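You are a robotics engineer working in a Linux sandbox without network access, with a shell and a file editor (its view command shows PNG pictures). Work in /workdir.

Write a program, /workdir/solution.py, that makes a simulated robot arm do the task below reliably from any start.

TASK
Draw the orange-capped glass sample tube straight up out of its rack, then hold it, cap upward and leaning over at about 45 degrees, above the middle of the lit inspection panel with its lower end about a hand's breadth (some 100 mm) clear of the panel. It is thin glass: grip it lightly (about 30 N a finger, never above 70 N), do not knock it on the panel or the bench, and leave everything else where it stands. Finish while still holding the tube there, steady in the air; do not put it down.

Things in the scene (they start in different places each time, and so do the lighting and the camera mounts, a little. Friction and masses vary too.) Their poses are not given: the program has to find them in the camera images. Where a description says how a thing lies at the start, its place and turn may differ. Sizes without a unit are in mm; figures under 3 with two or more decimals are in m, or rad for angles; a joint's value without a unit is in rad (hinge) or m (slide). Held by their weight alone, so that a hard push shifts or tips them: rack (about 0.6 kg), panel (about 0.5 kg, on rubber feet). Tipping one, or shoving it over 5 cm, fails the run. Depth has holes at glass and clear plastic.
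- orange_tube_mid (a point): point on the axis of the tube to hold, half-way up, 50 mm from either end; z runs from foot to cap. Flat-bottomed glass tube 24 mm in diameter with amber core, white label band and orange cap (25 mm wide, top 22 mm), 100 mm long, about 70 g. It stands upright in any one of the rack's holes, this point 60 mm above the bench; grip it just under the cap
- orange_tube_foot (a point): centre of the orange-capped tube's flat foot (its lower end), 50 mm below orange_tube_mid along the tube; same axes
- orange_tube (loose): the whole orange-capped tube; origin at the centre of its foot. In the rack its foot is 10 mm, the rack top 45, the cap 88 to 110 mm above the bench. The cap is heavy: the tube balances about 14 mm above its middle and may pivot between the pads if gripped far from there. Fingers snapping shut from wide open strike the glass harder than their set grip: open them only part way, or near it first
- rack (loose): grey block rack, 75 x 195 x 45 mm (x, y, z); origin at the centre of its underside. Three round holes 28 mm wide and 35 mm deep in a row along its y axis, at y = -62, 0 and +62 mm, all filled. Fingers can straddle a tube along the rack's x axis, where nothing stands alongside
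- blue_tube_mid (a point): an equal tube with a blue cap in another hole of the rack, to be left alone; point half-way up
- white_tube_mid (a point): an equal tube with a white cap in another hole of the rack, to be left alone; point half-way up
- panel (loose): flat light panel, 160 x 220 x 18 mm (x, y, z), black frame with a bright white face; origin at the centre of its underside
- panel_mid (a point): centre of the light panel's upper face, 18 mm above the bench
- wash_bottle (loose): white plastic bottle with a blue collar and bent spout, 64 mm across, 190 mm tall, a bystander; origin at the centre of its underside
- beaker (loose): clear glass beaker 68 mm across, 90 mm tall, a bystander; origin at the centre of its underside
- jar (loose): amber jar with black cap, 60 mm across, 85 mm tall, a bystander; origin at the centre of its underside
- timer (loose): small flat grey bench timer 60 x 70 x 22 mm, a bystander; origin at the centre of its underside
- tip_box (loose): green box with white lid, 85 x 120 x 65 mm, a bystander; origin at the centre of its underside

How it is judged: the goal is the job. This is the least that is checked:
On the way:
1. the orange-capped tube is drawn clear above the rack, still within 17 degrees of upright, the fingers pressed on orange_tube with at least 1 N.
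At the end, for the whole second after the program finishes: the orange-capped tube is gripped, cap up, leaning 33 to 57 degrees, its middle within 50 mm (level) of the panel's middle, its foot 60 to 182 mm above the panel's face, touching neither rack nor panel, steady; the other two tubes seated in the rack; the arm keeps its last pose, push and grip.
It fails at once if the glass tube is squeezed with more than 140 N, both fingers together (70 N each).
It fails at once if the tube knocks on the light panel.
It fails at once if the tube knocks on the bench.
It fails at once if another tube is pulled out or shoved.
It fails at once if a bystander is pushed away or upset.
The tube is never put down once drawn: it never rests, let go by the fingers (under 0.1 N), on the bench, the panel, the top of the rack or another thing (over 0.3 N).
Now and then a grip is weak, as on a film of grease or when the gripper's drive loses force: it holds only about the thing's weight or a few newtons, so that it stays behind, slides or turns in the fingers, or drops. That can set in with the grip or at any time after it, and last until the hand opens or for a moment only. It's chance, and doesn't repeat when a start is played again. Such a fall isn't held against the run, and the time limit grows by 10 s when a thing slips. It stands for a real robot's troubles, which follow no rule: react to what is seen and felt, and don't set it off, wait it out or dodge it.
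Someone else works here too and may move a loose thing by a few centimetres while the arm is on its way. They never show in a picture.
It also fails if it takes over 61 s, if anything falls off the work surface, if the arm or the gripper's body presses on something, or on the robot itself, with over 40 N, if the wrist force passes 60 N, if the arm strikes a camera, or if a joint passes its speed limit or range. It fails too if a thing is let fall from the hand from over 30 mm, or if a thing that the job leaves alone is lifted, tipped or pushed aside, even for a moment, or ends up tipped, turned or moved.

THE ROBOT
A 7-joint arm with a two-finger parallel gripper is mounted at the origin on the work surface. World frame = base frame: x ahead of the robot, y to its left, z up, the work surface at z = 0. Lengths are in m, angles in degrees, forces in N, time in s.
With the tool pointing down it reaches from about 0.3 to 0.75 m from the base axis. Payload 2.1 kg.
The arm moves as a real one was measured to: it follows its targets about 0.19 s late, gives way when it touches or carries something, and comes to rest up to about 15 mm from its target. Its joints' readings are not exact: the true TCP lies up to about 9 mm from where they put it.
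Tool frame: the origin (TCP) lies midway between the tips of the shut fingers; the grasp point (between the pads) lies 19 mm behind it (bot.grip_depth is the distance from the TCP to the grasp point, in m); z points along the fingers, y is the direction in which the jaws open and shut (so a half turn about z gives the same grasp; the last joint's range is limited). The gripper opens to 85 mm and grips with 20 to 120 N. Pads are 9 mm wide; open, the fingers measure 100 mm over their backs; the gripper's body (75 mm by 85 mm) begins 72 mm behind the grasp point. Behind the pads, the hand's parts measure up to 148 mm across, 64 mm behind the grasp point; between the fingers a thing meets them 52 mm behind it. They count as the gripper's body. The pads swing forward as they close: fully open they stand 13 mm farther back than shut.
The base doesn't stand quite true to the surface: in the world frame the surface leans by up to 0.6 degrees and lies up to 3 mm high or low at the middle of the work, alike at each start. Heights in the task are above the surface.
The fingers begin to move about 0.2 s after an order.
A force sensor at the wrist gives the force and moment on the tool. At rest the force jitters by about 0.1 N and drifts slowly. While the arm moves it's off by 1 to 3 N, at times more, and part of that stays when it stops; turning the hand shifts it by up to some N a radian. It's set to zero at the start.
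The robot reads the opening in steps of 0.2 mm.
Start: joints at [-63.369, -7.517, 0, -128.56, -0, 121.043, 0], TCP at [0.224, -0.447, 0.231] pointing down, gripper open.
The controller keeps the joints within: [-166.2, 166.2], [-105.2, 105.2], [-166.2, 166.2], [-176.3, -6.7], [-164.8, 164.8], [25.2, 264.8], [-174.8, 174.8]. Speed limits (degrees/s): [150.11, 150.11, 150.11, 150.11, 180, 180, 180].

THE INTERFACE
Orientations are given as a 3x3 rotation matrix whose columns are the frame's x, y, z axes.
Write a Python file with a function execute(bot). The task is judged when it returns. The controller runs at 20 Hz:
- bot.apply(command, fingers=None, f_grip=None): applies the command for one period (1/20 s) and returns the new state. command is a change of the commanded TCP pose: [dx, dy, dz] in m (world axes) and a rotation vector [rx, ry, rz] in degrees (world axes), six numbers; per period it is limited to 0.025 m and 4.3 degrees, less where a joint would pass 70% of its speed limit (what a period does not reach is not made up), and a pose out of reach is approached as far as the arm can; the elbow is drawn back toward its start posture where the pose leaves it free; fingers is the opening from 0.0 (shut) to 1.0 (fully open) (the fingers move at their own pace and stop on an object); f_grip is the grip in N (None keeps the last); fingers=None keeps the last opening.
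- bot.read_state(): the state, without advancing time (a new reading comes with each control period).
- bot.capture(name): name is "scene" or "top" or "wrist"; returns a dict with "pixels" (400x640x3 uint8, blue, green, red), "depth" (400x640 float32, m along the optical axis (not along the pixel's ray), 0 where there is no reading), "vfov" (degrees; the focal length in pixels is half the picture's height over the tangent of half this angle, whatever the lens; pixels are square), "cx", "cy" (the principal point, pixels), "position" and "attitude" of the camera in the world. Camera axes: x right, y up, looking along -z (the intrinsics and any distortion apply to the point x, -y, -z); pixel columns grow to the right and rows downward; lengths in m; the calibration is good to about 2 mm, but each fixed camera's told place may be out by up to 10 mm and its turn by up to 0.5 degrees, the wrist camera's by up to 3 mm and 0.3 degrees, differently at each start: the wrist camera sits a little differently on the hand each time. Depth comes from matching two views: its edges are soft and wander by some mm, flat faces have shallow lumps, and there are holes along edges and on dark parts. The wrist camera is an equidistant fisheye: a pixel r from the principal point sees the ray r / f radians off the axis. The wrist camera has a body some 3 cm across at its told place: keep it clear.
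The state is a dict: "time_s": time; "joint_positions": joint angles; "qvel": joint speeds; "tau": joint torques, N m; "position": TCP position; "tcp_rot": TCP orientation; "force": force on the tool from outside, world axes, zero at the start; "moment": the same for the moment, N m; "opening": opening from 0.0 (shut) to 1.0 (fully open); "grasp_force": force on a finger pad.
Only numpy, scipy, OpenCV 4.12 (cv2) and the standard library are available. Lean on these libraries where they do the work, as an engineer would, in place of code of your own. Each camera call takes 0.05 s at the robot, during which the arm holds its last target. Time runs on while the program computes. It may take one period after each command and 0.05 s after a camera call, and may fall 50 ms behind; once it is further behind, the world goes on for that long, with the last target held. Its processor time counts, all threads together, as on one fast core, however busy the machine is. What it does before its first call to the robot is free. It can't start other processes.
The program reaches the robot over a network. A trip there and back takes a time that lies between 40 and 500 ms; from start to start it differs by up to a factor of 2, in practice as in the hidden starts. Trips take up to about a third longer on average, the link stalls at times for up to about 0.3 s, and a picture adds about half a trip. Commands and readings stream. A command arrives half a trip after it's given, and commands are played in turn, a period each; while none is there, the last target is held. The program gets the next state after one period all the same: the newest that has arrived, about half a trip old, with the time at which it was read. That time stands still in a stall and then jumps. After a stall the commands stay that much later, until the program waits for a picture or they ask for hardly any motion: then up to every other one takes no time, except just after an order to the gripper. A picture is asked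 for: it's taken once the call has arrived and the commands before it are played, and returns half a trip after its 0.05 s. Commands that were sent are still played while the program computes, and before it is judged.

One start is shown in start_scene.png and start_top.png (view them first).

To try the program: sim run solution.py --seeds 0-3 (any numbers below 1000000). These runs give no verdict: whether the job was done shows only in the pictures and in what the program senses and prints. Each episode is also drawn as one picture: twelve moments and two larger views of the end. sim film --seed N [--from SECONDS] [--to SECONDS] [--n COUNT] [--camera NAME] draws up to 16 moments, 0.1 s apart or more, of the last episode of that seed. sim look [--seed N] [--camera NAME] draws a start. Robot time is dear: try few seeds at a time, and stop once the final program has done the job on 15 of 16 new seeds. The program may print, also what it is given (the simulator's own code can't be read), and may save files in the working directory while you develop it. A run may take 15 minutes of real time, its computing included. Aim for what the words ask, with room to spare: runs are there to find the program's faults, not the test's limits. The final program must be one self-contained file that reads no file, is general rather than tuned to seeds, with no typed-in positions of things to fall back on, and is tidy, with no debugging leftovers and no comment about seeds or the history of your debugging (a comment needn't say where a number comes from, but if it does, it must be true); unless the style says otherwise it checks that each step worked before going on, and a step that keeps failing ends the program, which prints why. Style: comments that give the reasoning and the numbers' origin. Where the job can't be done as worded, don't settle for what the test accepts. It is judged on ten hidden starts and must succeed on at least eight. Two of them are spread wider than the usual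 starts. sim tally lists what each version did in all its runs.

View /workdir/start_scene.png

View /workdir/start_top.png

```bash
cd /workdir; ls -la; sim --help; sim run --help; sim look --help; sim film --help; nproc; python3 -V
```

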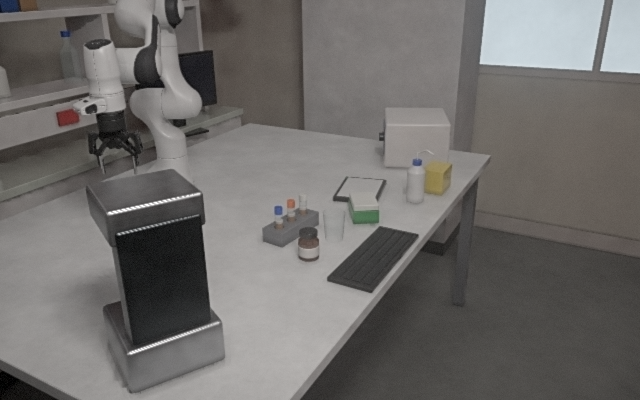

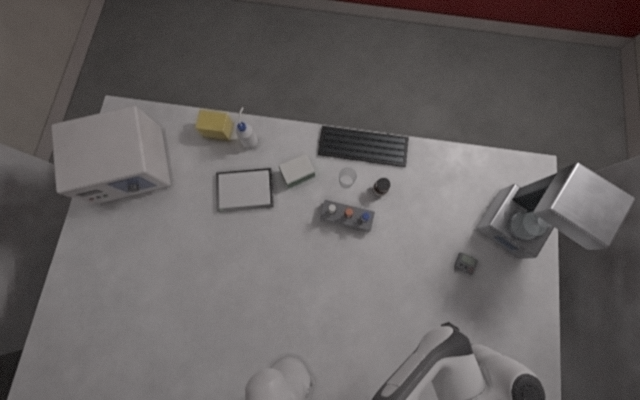

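```text
total 612
drwxr-xr-x  3 agent agent   4096 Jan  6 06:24 .
drwxr-xr-x 23 root  root    4096 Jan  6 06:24 ..
drwxr-xr-x  2 agent agent   4096 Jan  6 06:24 pics
-rw-r--r--  1 agent agent 312234 Jan  1  1970 start_scene.png
-rw-r--r--  1 agent agent 296678 Jan  1  1970 start_top.png
usage: sim [-h] {run,look,film,tally} ...

positional arguments:
  {run,look,film,tally}

options:
  -h, --help            show this help message and exit
usage: sim run [-h] [--seeds SEEDS] [--film] program

positional arguments:
  program

options:
  -h, --help     show this help message and exit
  --seeds SEEDS
  --film
usage: sim look [-h] [--seed SEED] [--camera CAMERA]

options:
  -h, --help       show this help message and exit
  --seed SEED
  --camera CAMERA
usage: sim film [-h] [--seed SEED] [--from START] [--to STOP] [--n N]
                [--camera CAMERA]

options:
  -h, --help       show this help message and exit
  --seed SEED
  --from START
  --to STOP
  --n N
  --camera CAMERA
4
Python 3.13.15
```

```bash
cd /workdir; for s in 0 1 2 3 4 5; do sim look --seed $s --camera top; done; sim look --seed 0 --camera wrist; sim look --seed 1; ls pics; python3 -c "import cv2,scipy,numpy;print(cv2.__version__,scipy.__version__,numpy.__version__)"; python3 -c "import matplotlib"
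```

```text
picture: /workdir/pics/look_1.png
picture: /workdir/pics/look_2.png
picture: /workdir/pics/look_3.png
picture: /workdir/pics/look_4.png
picture: /workdir/pics/look_5.png
picture: /workdir/pics/look_6.png
picture: /workdir/pics/look_7.png
picture: /workdir/pics/look_8.png
look_1.png
look_2.png
look_3.png
look_4.png
look_5.png
look_6.png
look_7.png
look_8.png
4.12.0 1.16.1 2.3.5
Traceback (most recent call last):
  File "<string>", line 1, in <module>
    import matplotlib
ModuleNotFoundError: No module named 'matplotlib'
```

```bash
cd /workdir; python3 -c "
import cv2,numpy as np
im=[cv2.imread(f'pics/look_{i}.png') for i in range(1,9)]
print([i.shape for i in im])
im=[cv2.resize(i,(640,400)) for i in im]
cv2.imwrite('m.png',np.vstack([np.hstack(im[i:i+2]) for i in range(0,8,2)]))"
```

View /workdir/m.png

```text
[(400, 640, 3), (400, 640, 3), (400, 640, 3), (400, 640, 3), (400, 640, 3), (400, 640, 3), (400, 640, 3), (400, 640, 3)]
```

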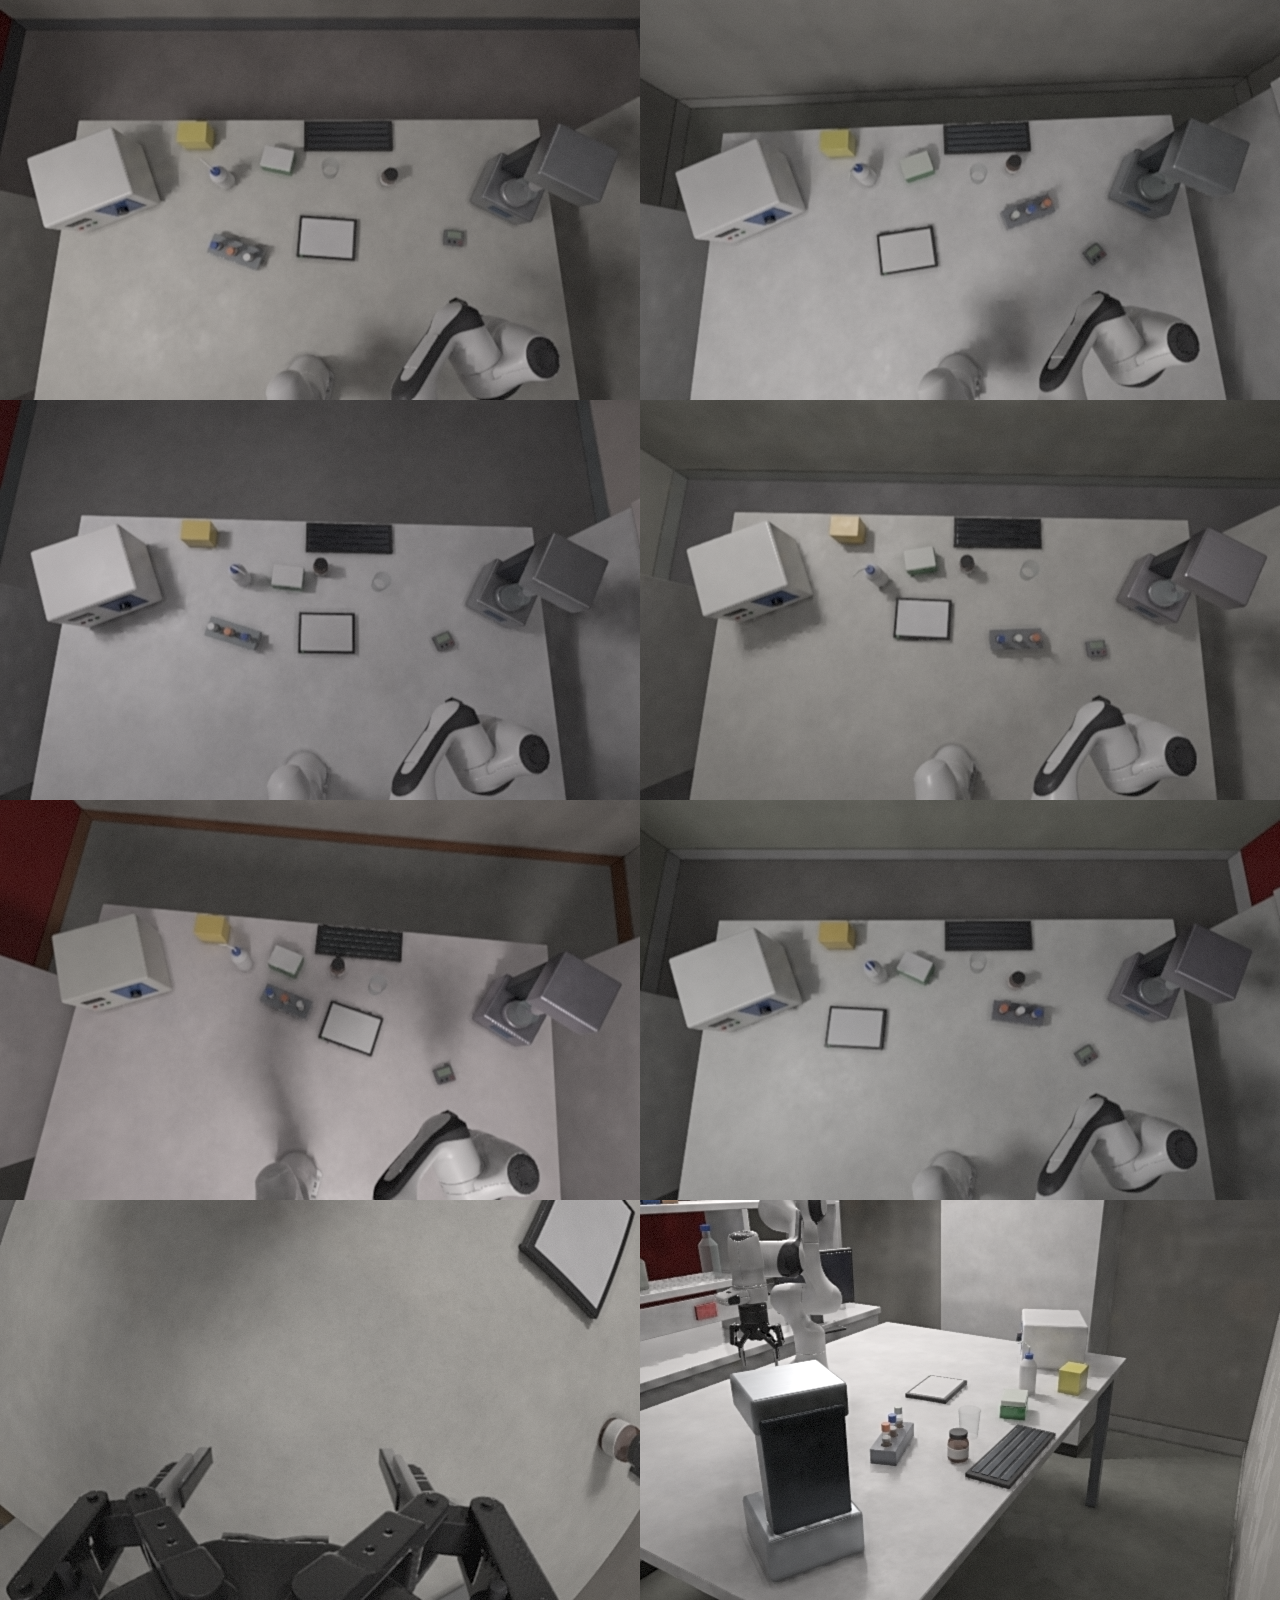

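```bash
cd /workdir; mkdir -p d; cat > probe.py <<'E'
import numpy as np, pickle, time, os
def execute(bot):
    np.set_printoptions(precision=4,suppress=True)
    s=bot.read_state(); print(s, bot.grip_depth, [a for a in dir(bot) if a[0]!='_'])
    D={'s':s}
    for n in ('top','scene','wrist'):
        c=bot.capture(n); D[n]=c
        print(n,{k:v for k,v in c.items() if k not in('pixels','depth')},bot.read_state()['time_s'])
    c=D['wrist'];R=np.array(s['tcp_rot'])
    print(R.T@(np.array(c['position'])-s['position']),R.T@np.array(c['attitude']))
    pickle.dump(D,open(f'/workdir/d/p{int(time.time()*10)}.pk','wb'))
E
sim run probe.py --seeds 0-3; ls d
```

```text
seed 0: ran (1.93 s)
  peaks (forces smoothed over 0.04 s; joint_speed as a share of its limit): {'wrist_N': 0.04, 'joint_speed': 0.0}
  printed:
    {'time_s': 0.0, 'joint_positions': array([ -63.3694,   -7.3111,    0.0004, -128.543 ,   -0.    ,  121.0388,
              0.0004]), 'qvel': array([-0.1517, -0.0761, -0.1232, -0.0328,  0.0778,  0.2126,  0.043 ]), 'tau': array([  0.0789, -26.7174,  -0.0113,  23.4618,   0.6802,   2.4755,
             0.0724]), 'position': array([ 0.224 , -0.4467,  0.2296]), 'tcp_rot': array([[ 0.4482, -0.8939, -0.0015],
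           [-0.8939, -0.4482,  0.003 ],
           [-0.0034,  0.    , -1.    ]]), 'force': array([0., 0., 0.]), 'moment': array([-0.004 , -0.0026, -0.006 ]), 'grasp_force': 0.0, 'opening': 1.0004683840749415} 0.0187 ['PlanningError', 'apply', 'capture', 'grip_depth', 'read_state']
    top {'vfov': 65.96701748609613, 'cx': 322.4678677086579, 'cy': 201.11127004179951, 'position': array([ 0.407 , -0.0536,  1.1914]), 'attitude': array([[-0.0101,  0.9825, -0.186 ],
           [-0.9999, -0.01  ,  0.0018],
           [-0.0001,  0.186 ,  0.9825]])} 0.15
    scene {'vfov': 40.351473341618, 'cx': 306.6066374408695, 'cy': 202.5688192174453, 'position': array([ 1.4062, -1.4485,  0.765 ]), 'attitude': array([[ 0.8709, -0.1903,  0.4532],
           [ 0.4915,  0.3433, -0.8003],
           [-0.0033,  0.9198,  0.3925]])} 0.3833
    wrist {'vfov': 60.55421814966244, 'cx': 321.0120634123497, 'cy': 195.4182768390274, 'position': array([ 0.2064, -0.3771,  0.4006]), 'attitude': array([[ 0.8941, -0.434 , -0.1108],
           [ 0.4479,  0.8666,  0.2201],
           [ 0.0005, -0.2464,  0.9692]])} 0.5833
    [-0.0707 -0.0155 -0.1708] [[ 0.0004 -0.9683 -0.2496]
     [-1.     -0.0005  0.0004]
     [-0.0005  0.2496 -0.9683]]
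seed 1: ran (1.87 s)
  peaks (forces smoothed over 0.04 s; joint_speed as a share of its limit): {'wrist_N': 0.04, 'joint_speed': 0.0}
  printed:
    {'time_s': 0.0, 'joint_positions': array([ -63.3691,   -7.3108,    0.    , -128.5432,    0.0001,  121.0395,
             -0.0001]), 'qvel': array([-0.1291, -0.0187,  0.1718,  0.101 ,  0.0972,  0.0952,  0.0873]), 'tau': array([  0.0835, -26.6827,   0.0053,  23.5031,   0.7111,   2.4888,
             0.0719]), 'position': array([ 0.224 , -0.4467,  0.2296]), 'tcp_rot': array([[ 0.4482, -0.8939, -0.0015],
           [-0.8939, -0.4482,  0.003 ],
           [-0.0034, -0.    , -1.    ]]), 'force': array([0., 0., 0.]), 'moment': array([ 0.0059, -0.0135,  0.004 ]), 'grasp_force': 0.0, 'opening': 1.0004683840749415} 0.0187 ['PlanningError', 'apply', 'capture', 'grip_depth', 'read_state']
    top {'vfov': 65.96701748609613, 'cx': 322.4678677086579, 'cy': 201.11127004179951, 'position': array([ 0.3846, -0.0415,  1.2094]), 'attitude': array([[-0.0416,  0.98  , -0.1944],
           [-0.999 , -0.0434, -0.0049],
           [-0.0132,  0.1941,  0.9809]])} 0.1333
    scene {'vfov': 40.351473341618, 'cx': 306.6066374408695, 'cy': 202.5688192174453, 'position': array([ 1.4105, -1.4687,  0.7228]), 'attitude': array([[ 0.8712, -0.188 ,  0.4535],
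           [ 0.4909,  0.3231, -0.8091],
           [ 0.0055,  0.9275,  0.3738]])} 0.3417
    wrist {'vfov': 60.55421814966244, 'cx': 321.0120634123497, 'cy': 195.4182768390274, 'position': array([ 0.2064, -0.3771,  0.4006]), 'attitude': array([[ 0.8941, -0.434 , -0.1108],
           [ 0.4479,  0.8666,  0.2201],
           [ 0.0005, -0.2464,  0.9692]])} 0.5167
    [-0.0707 -0.0155 -0.1708] [[ 0.0004 -0.9683 -0.2496]
     [-1.     -0.0005  0.0004]
     [-0.0005  0.2496 -0.9683]]
seed 2: ran (1.96 s)
  peaks (forces smoothed over 0.04 s; joint_speed as a share of its limit): {'wrist_N': 0.04, 'joint_speed': 0.0}
  printed:
    {'time_s': 0.0, 'joint_positions': array([ -63.3687,   -7.3108,    0.0002, -128.543 ,   -0.0002,  121.0397,
              0.0001]), 'qvel': array([ 0.0994,  0.043 ,  0.0975, -0.1456,  0.0781,  0.0163,  0.0395]), 'tau': array([  0.0783, -26.7145,  -0.0465,  23.4614,   0.6897,   2.4778,
             0.0349]), 'position': array([ 0.224 , -0.4467,  0.2296]), 'tcp_rot': array([[ 0.4482, -0.8939, -0.0015],
           [-0.8939, -0.4483,  0.003 ],
           [-0.0034,  0.    , -1.    ]]), 'force': array([0., 0., 0.]), 'moment': array([ 0.0015,  0.0077, -0.0042]), 'grasp_force': 0.0, 'opening': 1.0004683840749415} 0.0187 ['PlanningError', 'apply', 'capture', 'grip_depth', 'read_state']
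    top {'vfov': 65.96701748609613, 'cx': 322.4678677086579, 'cy': 201.11127004179951, 'position': array([ 0.3996, -0.0265,  1.2191]), 'attitude': array([[ 0.0138,  0.9814, -0.1915],
           [-0.9996,  0.0184,  0.0222],
           [ 0.0253,  0.1911,  0.9812]])} 0.225
    scene {'vfov': 40.351473341618, 'cx': 306.6066374408695, 'cy': 202.5688192174453, 'position': array([ 1.4241, -1.4391,  0.7467]), 'attitude': array([[ 0.87  , -0.1714,  0.4624],
           [ 0.4924,  0.3525, -0.7958],
           [-0.0266,  0.92  ,  0.3911]])} 0.4167
    wrist {'vfov': 60.55421814966244, 'cx': 321.0120634123497, 'cy': 195.4182768390274, 'position': array([ 0.2064, -0.3771,  0.4006]), 'attitude': array([[ 0.8941, -0.434 , -0.1108],
           [ 0.4479,  0.8666,  0.2201],
           [ 0.0005, -0.2464,  0.9692]])} 0.6167
    [-0.0707 -0.0155 -0.1707] [[ 0.0004 -0.9683 -0.2496]
     [-1.     -0.0005  0.0004]
     [-0.0005  0.2496 -0.9683]]
seed 3: ran (1.83 s)
  peaks (forces smoothed over 0.04 s; joint_speed as a share of its limit): {'wrist_N': 0.04, 'joint_speed': 0.0}
  printed:
    {'time_s': 0.0, 'joint_positions': array([ -63.369 ,   -7.3109,   -0.    , -128.543 ,    0.0004,  121.0394,
              0.0001]), 'qvel': array([ 0.0187,  0.0735, -0.0257, -0.1096,  0.0032, -0.1162,  0.0194]), 'tau': array([  0.1135, -26.6997,  -0.0284,  23.4298,   0.6888,   2.498 ,
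             0.0791]), 'position': array([ 0.224 , -0.4467,  0.2296]), 'tcp_rot': array([[ 0.4482, -0.8939, -0.0015],
           [-0.8939, -0.4482,  0.003 ],
           [-0.0034, -0.    , -1.    ]]), 'force': array([0., 0., 0.]), 'moment': array([-0.0039, -0.0055, -0.0083]), 'grasp_force': 0.0, 'opening': 1.0004683840749415} 0.0187 ['PlanningError', 'apply', 'capture', 'grip_depth', 'read_state']
    top {'vfov': 65.96701748609613, 'cx': 322.4678677086579, 'cy': 201.11127004179951, 'position': array([ 0.4122, -0.0431,  1.2191]), 'attitude': array([[ 0.0232,  0.9869, -0.1599],
           [-0.9997,  0.022 , -0.0095],
           [-0.0059,  0.1601,  0.9871]])} 0.1417
    scene {'vfov': 40.351473341618, 'cx': 306.6066374408695, 'cy': 202.5688192174453, 'position': array([ 1.4247, -1.4536,  0.7483]), 'attitude': array([[ 0.8668, -0.1913,  0.4606],
           [ 0.4986,  0.3491, -0.7934],
           [-0.009 ,  0.9174,  0.398 ]])} 0.3167
    wrist {'vfov': 60.55421814966244, 'cx': 321.0120634123497, 'cy': 195.4182768390274, 'position': array([ 0.2064, -0.3771,  0.4006]), 'attitude': array([[ 0.8941, -0.434 , -0.1108],
           [ 0.4479,  0.8666,  0.2201],
           [ 0.0005, -0.2464,  0.9692]])} 0.4917
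    [-0.0707 -0.0155 -0.1708] [[ 0.0004 -0.9683 -0.2496]
     [-1.     -0.0005  0.0004]
     [-0.0005  0.2496 -0.9683]]
4 run
p17992167596.pk
p17992167597.pk
```

```bash
cd /workdir; cat > v.py <<'E'
import pickle,cv2,numpy as np,glob
def cloud(c,fish=False):
    f=200/np.tan(np.radians(c['vfov'])/2)
    v,u=np.mgrid[:400,:640]; x=(u-c['cx'])/f;y=(v-c['cy'])/f
    if fish:
        r=np.hypot(x,y)+1e-9;k=np.tan(r)/r;x=x*k;y=y*k
    d=c['depth'];P=np.stack([x*d,-y*d,-d],-1)@np.array(c['attitude']).T+c['position']
    P[d<=0]=np.nan
    return P
def hm(P,lo=-.02,hi=.13):
    z=P[...,2];im=cv2.applyColorMap(np.clip(np.nan_to_num((z-lo)/(hi-lo))*255,0,255).astype(np.uint8),cv2.COLORMAP_TURBO);im[np.isnan(z)]=0;return im
E
python3 -c "
from v import *
D=pickle.load(open(sorted(glob.glob('d/p*'))[0],'rb'))
t=D['top'];w=D['wrist']
z=lambda a:cv2.resize(a[100:300,170:490],None,fx=2,fy=2,interpolation=cv2.INTER_NEAREST)
cv2.imwrite('m.png',np.vstack([np.hstack([z(t['pixels']),z(hm(cloud(t)))]),np.hstack([w['pixels'],hm(cloud(w,1),-.02,.35)]),np.hstack([D['scene']['pixels'],hm(cloud(D['scene']))]),np.hstack([t['pixels'],hm(cloud(t),-.02,.02)])]))
"
```

View /workdir/m.png

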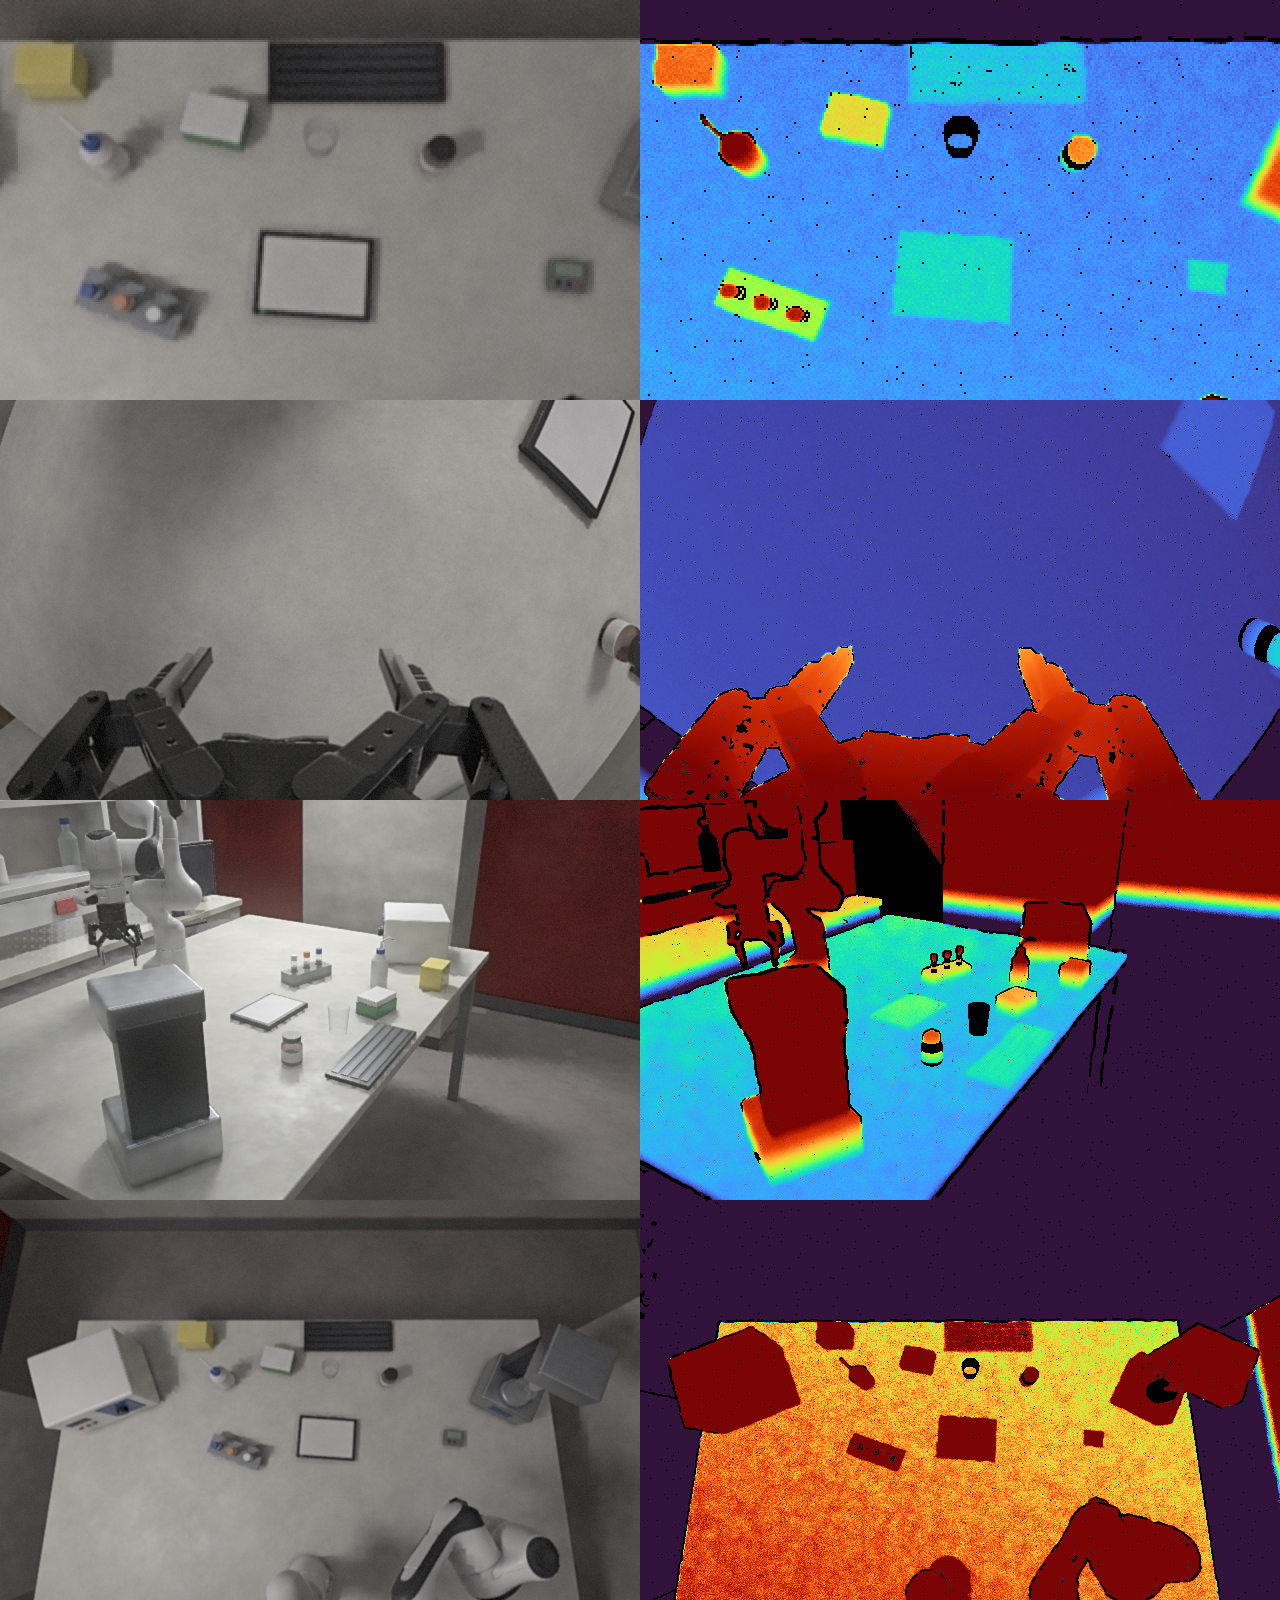

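```bash
cd /workdir; rm d/*; cat > rec.py <<'E'

# ---- development recorder ----
import pickle as _pk, os as _os, traceback as _tb
_execute=execute
class _Rec:
    def __init__(s,b): s.b=b; s.grip_depth=b.grip_depth; s.log=[]; s.pics=[]
    def apply(s,c,fingers=None,f_grip=None):
        r=s.b.apply(c,fingers=fingers,f_grip=f_grip); s.log.append((np.array(c),fingers,r)); return r
    def read_state(s): return s.b.read_state()
    def capture(s,n):
        c=s.b.capture(n); s.pics.append((n,c,s.b.read_state())); return c
def execute(bot):
    r=_Rec(bot)
    try: _execute(r)
    except Exception: print(_tb.format_exc())
    finally:
        k=_os.urandom(3).hex(); print('rec',k)
        _pk.dump((r.log,r.pics),open(f'/workdir/d/{k}.pk','wb'))
E
cat > p2.py <<'E'
import numpy as np, cv2
from scipy.spatial.transform import Rotation as Ro
def cloud(c,fish=False):
    f=200/np.tan(np.radians(c['vfov'])/2)
    v,u=np.mgrid[:400,:640]; x=(u-c['cx'])/f;y=(v-c['cy'])/f
    if fish:
        r=np.hypot(x,y)+1e-9;k=np.tan(r)/r;x=x*k;y=y*k
    d=c['depth'];P=np.stack([x*d,-y*d,-d],-1)@np.array(c['attitude']).T+c['position']
    P[d<=0]=np.nan
    return P
def cap(c,P):
    h=cv2.cvtColor(c['pixels'],cv2.COLOR_BGR2HSV)
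    m=(h[...,0]>4)&(h[...,0]<20)&(h[...,1]>90)&(h[...,2]>90)&(P[...,2]>.095)&(P[...,2]<.135)&(P[...,0]>.3)&(P[...,0]<.7)
    Q=P[m];Q=Q[Q[:,2]>np.percentile(Q[:,2],70)-.003];return np.median(Q,0)
def execute(bot):
    np.set_printoptions(precision=4,suppress=True)
    s=bot.read_state();S=dict(p=s['position'].copy(),R=s['tcp_rot'].copy(),s=s)
    def wait(n,**k):
        for i in range(n): S['s']=bot.apply(np.zeros(6),**k)
    def move(p,R,T):
        n=int(T*20);u=np.linspace(0,1,n+1);w=np.diff(u**3*(10-15*u+6*u*u))
        d=np.r_[p-S['p'],Ro.from_matrix(R@S['R'].T).as_rotvec(degrees=True)]
        for k in w:S['s']=bot.apply(d*k)
        S['p']=np.array(p);S['R']=R
    def err(p,R): return p-S['s']['position'],Ro.from_matrix(R@S['s']['tcp_rot'].T).as_rotvec(degrees=True)
    def go(p,R,T,n=3):
        move(p+S.get('b',0),Ro.from_rotvec(S.get('r',np.zeros(3)),degrees=True).as_matrix()@R,T);wait(14)
        for i in range(n+1):
            e,r=err(p,R);print('%.2f'%S['s']['time_s'],e*1000,r)
            if i==n:break
            S['b']=S.get('b',0)+e;S['r']=S.get('r',0)+r
            move(S['p']+e,Ro.from_rotvec(r,degrees=True).as_matrix()@S['R'],.2);wait(12)
    t=bot.capture('top');bot.capture('wrist');P=cloud(t);c=cap(t,P);print(c)
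    z0=np.nanmedian(P[260:330,250:400,2])
    m=(abs(P[...,2]-z0-.045)<.008)&(np.linalg.norm(P[...,:2]-c[:2],axis=-1)<.18)
    n,l,st,_=cv2.connectedComponentsWithStats(m.astype(np.uint8));Q=P[l==1+st[1:,4].argmax()][:,:2]
    a=np.linalg.eigh(np.cov(Q.T))[1][:,1];a=a*-np.sign(a[1]);x=np.r_[a,0];z=np.array([0,0,-1.]);R=np.c_[x,np.cross(z,x),z]
    wait(25,fingers=0,f_grip=30);bot.capture('wrist');wait(1,fingers=.55)
    go(np.r_[c[:2],.23],R,3,1);bot.capture('wrist')
    go(np.r_[c[:2],.135],R,1.2,2);w=bot.capture('wrist');c=cap(w,cloud(w,1));print(c)
    go(np.r_[c[:2],.135],R,.5,2);w=bot.capture('wrist');c=cap(w,cloud(w,1));print(c)
    go(c-[0,0,.05],R,1.5,2);w=bot.capture('wrist');print(cap(w,cloud(w,1)))
    wait(10,fingers=.36);wait(25,fingers=0);bot.capture('wrist');print(S['s'])
    go(c+[0,0,.08],R,2,0);bot.capture('wrist');print(S['s'])
    rad=np.r_[c[:2],0]/np.hypot(*c[:2])
    go(c+[0,0,.1],Ro.from_rotvec(-45*np.cross([0,0,1],rad),degrees=True).as_matrix()@R,2,1);bot.capture('wrist');bot.capture('top');bot.capture('scene');print(S['s'])
E
cat p2.py rec.py > dbg.py; sim run dbg.py --seeds 0-1
```

```text
seed 0: ran (28.09 s, 0.05 s of it while the program computed)
  peaks (forces smoothed over 0.04 s; joint_speed as a share of its limit): {'wrist_N': 2.0, 'joint_speed': 0.46}
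  printed:
    [0.4387 0.2609 0.1207]
    5.62 [6.5679 3.7436 1.7073] [ 0.0546 -1.0376 -0.3897]
    6.42 [ 0.6764 -0.0855  0.1136] [-0.0481 -0.0768 -0.0218]
    8.55 [-3.3249 -3.0072 -0.6514] [-0.1233 -0.4182  0.0005]
    9.36 [-2.5251 -2.0548  2.3091] [-0.0147 -0.2437 -0.0025]
    10.12 [-1.0165 -0.2688  0.7114] [ 0.1168  0.0046 -0.0116]
    [0.4403 0.2619 0.1157]
    11.57 [0.1984 0.9511 0.8169] [ 0.1901  0.1115 -0.008 ]
    12.38 [0.117  1.1092 0.8606] [ 0.236   0.1346 -0.0082]
    13.18 [-0.1178  1.146   0.4   ] [ 0.2459  0.2017 -0.0081]
    [0.4402 0.2619 0.1157]
    15.62 [ 1.4058  1.1731 -5.3045] [-0.0991  0.2717  0.0017]
    16.40 [ 2.1321  1.6079 -0.0682] [ 0.0484  0.0832 -0.0142]
    17.21 [ 1.9796  1.6498 -0.0899] [ 0.0729  0.1224 -0.023 ]
    [0.4403 0.2622 0.1155]
    {'time_s': 19.175, 'joint_positions': array([  29.6421,    9.4696,    1.1027, -135.4748,   -0.6413,  145.0372,
            140.4114]), 'qvel': array([ 0.2528,  0.011 , -0.1027,  0.0234,  0.01  , -0.0193,  0.0772]), 'tau': array([  0.7625, -32.3035,  -0.3502,  20.416 ,   0.446 ,   3.0756,
             0.2586]), 'position': array([0.4385, 0.2604, 0.0659]), 'tcp_rot': array([[-0.3282, -0.9446,  0.0031],
           [-0.9446,  0.3281, -0.0019],
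           [ 0.0008, -0.0036, -1.    ]]), 'force': array([ 4.4931, -2.9702,  0.3629]), 'moment': array([-0.1183, -0.1533, -0.001 ]), 'grasp_force': 29.344315096659557, 'opening': 0.2765339578454333}
    22.13 [-6.55   -2.0498  8.5065] [-0.0597  1.1501  0.0035]
    {'time_s': 22.1333, 'joint_positions': array([  29.8685,   -2.1715,    0.9371, -129.5993,   -0.6412,  128.4447,
            140.4112]), 'qvel': array([ 0.1192, -0.045 , -0.0368, -0.0811,  0.0007,  0.0862, -0.099 ]), 'tau': array([  0.8315, -30.9319,  -0.6954,  24.2523,   0.8513,   2.0139,
             0.2188]), 'position': array([0.4467, 0.2639, 0.1872]), 'tcp_rot': array([[-0.329 , -0.9441,  0.0201],
           [-0.9443,  0.3291,  0.001 ],
           [-0.0076, -0.0186, -0.9998]]), 'force': array([ 4.7633, -2.9552, -0.6714]), 'moment': array([-0.1257, -0.1726,  0.006 ]), 'grasp_force': 29.429071650588412, 'opening': 0.2765339578454333}
    25.21 [-3.5471 -1.2851  4.8377] [ 0.8859 -0.0104  0.2046]
    26.01 [-4.4983  0.7032  4.2049] [ 0.358  -0.0289  0.4167]
    {'time_s': 26.0083, 'joint_positions': array([  26.9549,  -16.9072,    2.7478, -168.3515,   -3.1611,  196.2851,
            142.8164]), 'qvel': array([ 0.4101,  0.0008, -0.0206, -0.1594, -0.086 ,  0.0502,  0.2356]), 'tau': array([  0.8076, -17.4586,  -1.3823,  18.5271,  -0.2962,   4.287 ,
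             0.3854]), 'position': array([0.4447, 0.2612, 0.2115]), 'tcp_rot': array([[-0.1426, -0.7795,  0.6099],
           [-0.832 ,  0.4282,  0.3527],
           [-0.5361, -0.4572, -0.7096]]), 'force': array([ 3.3183, -3.9339,  4.7172]), 'moment': array([-0.6198,  0.7218, -0.1234]), 'grasp_force': 29.390547183297713, 'opening': 0.2765339578454333}
    rec 8e0c9b
seed 1: ran (27.48 s)
  peaks (forces smoothed over 0.04 s; joint_speed as a share of its limit): {'wrist_N': 1.61, 'joint_speed': 0.39}
  printed:
    [ 0.5864 -0.343   0.1046]
    5.55 [ 1.8331 -0.8276  2.6124] [ 0.1326  0.621  -0.6104]
    6.37 [ 1.1572  1.828  -0.0644] [ 0.4993 -0.2763 -0.2669]
    8.46 [ 1.0627  2.5058 -1.0864] [ 0.0576 -1.5532 -0.1382]
    9.26 [-4.1815  1.8816  3.5857] [ 0.0079 -0.0748  0.4042]
    10.06 [-0.4686  0.134  -0.6865] [ 0.0585 -0.0168  0.5141]
    [ 0.593  -0.3657  0.1141]
    11.46 [ 6.7131 -4.4911 -3.7094] [0.7727 0.4629 0.9876]
    12.25 [-2.2464  0.7543  1.2108] [0.3736 0.4089 0.0112]
    13.04 [-0.6035  0.1143 -0.6897] [ 0.0029  0.0189 -0.0136]
    [ 0.5926 -0.3662  0.1139]
    15.45 [-0.9882 -0.6587 -2.7991] [-0.7798 -1.003  -0.1164]
    16.25 [-2.8223  1.3341  3.4847] [-0.103   0.0332 -0.0682]
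    17.04 [-2.2069  1.2155  2.0686] [-0.0524  0.0888 -0.0553]
    [ 0.5923 -0.3648  0.1138]
    {'time_s': 19.0, 'joint_positions': array([-32.3673,  37.5818,   0.7529, -90.6826,  -0.4757, 128.3085,
            40.0933]), 'qvel': array([ 0.0417,  0.0438, -0.086 ,  0.0867, -0.0118,  0.0036, -0.0331]), 'tau': array([ -0.4989, -51.8688,   0.3696,  22.2314,   1.4542,   3.0391,
            -0.3513]), 'position': array([ 0.5946, -0.3674,  0.0617]), 'tcp_rot': array([[ 0.3162, -0.9487,  0.0015],
           [-0.9487, -0.3162,  0.0008],
           [-0.0003, -0.0017, -1.    ]]), 'force': array([-0.5858, -0.4074,  0.0234]), 'moment': array([-0.0253, -0.0013, -0.0053]), 'grasp_force': 29.313771428705877, 'opening': 0.2765339578454333}
    21.88 [-1.0296  1.7433  5.2687] [ 0.6552  0.9161 -0.0173]
    {'time_s': 21.875, 'joint_positions': array([-32.367 ,  28.1244,   0.7451, -86.8791,  -0.4754, 116.1244,
            40.0931]), 'qvel': array([ 0.0632,  0.1058,  0.0934, -0.1068,  0.0743,  0.1327, -0.0515]), 'tau': array([ -0.478 , -49.4301,   0.2192,  25.652 ,   1.5292,   1.9525,
            -0.2718]), 'position': array([ 0.5936, -0.368 ,  0.1886]), 'tcp_rot': array([[ 0.3155, -0.9488,  0.016 ],
           [-0.9488, -0.3157, -0.0114],
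           [ 0.0159, -0.0116, -0.9998]]), 'force': array([-0.5277, -0.3415, -0.7578]), 'moment': array([ 0.0035,  0.0166, -0.0029]), 'grasp_force': 29.42345430797559, 'opening': 0.2765339578454333}
    24.75 [-3.0711  0.0501  6.0598] [-1.3932  0.4337 -0.218 ]
    25.57 [-0.5047  0.9623 -0.2152] [ 0.6184 -0.2759 -0.6928]
    {'time_s': 25.5667, 'joint_positions': array([ -33.2126,   10.0664,    2.7949, -134.8744,    6.9656,  190.092 ,
             32.6197]), 'qvel': array([ 1.1596, -0.1676, -1.8219, -0.3711,  0.1942,  0.0997, -0.1234]), 'tau': array([  0.7321, -36.1148,  -0.29  ,  20.3705,   0.5336,   4.1978,
             0.1015]), 'position': array([ 0.5931, -0.3672,  0.2141]), 'tcp_rot': array([[ 0.1368, -0.7862,  0.6026],
           [-0.8234, -0.4285, -0.3721],
           [ 0.5507, -0.4453, -0.706 ]]), 'force': array([-3.7048,  1.772 ,  1.2416]), 'moment': array([ 0.5514,  0.9449, -0.0587]), 'grasp_force': 29.389980610217208, 'opening': 0.2765339578454333}
    rec 5a87e1
seed 0 drawn, picture: /workdir/pics/film_6_0.png
seed 1 drawn, picture: /workdir/pics/film_6_1.png
2 run
```

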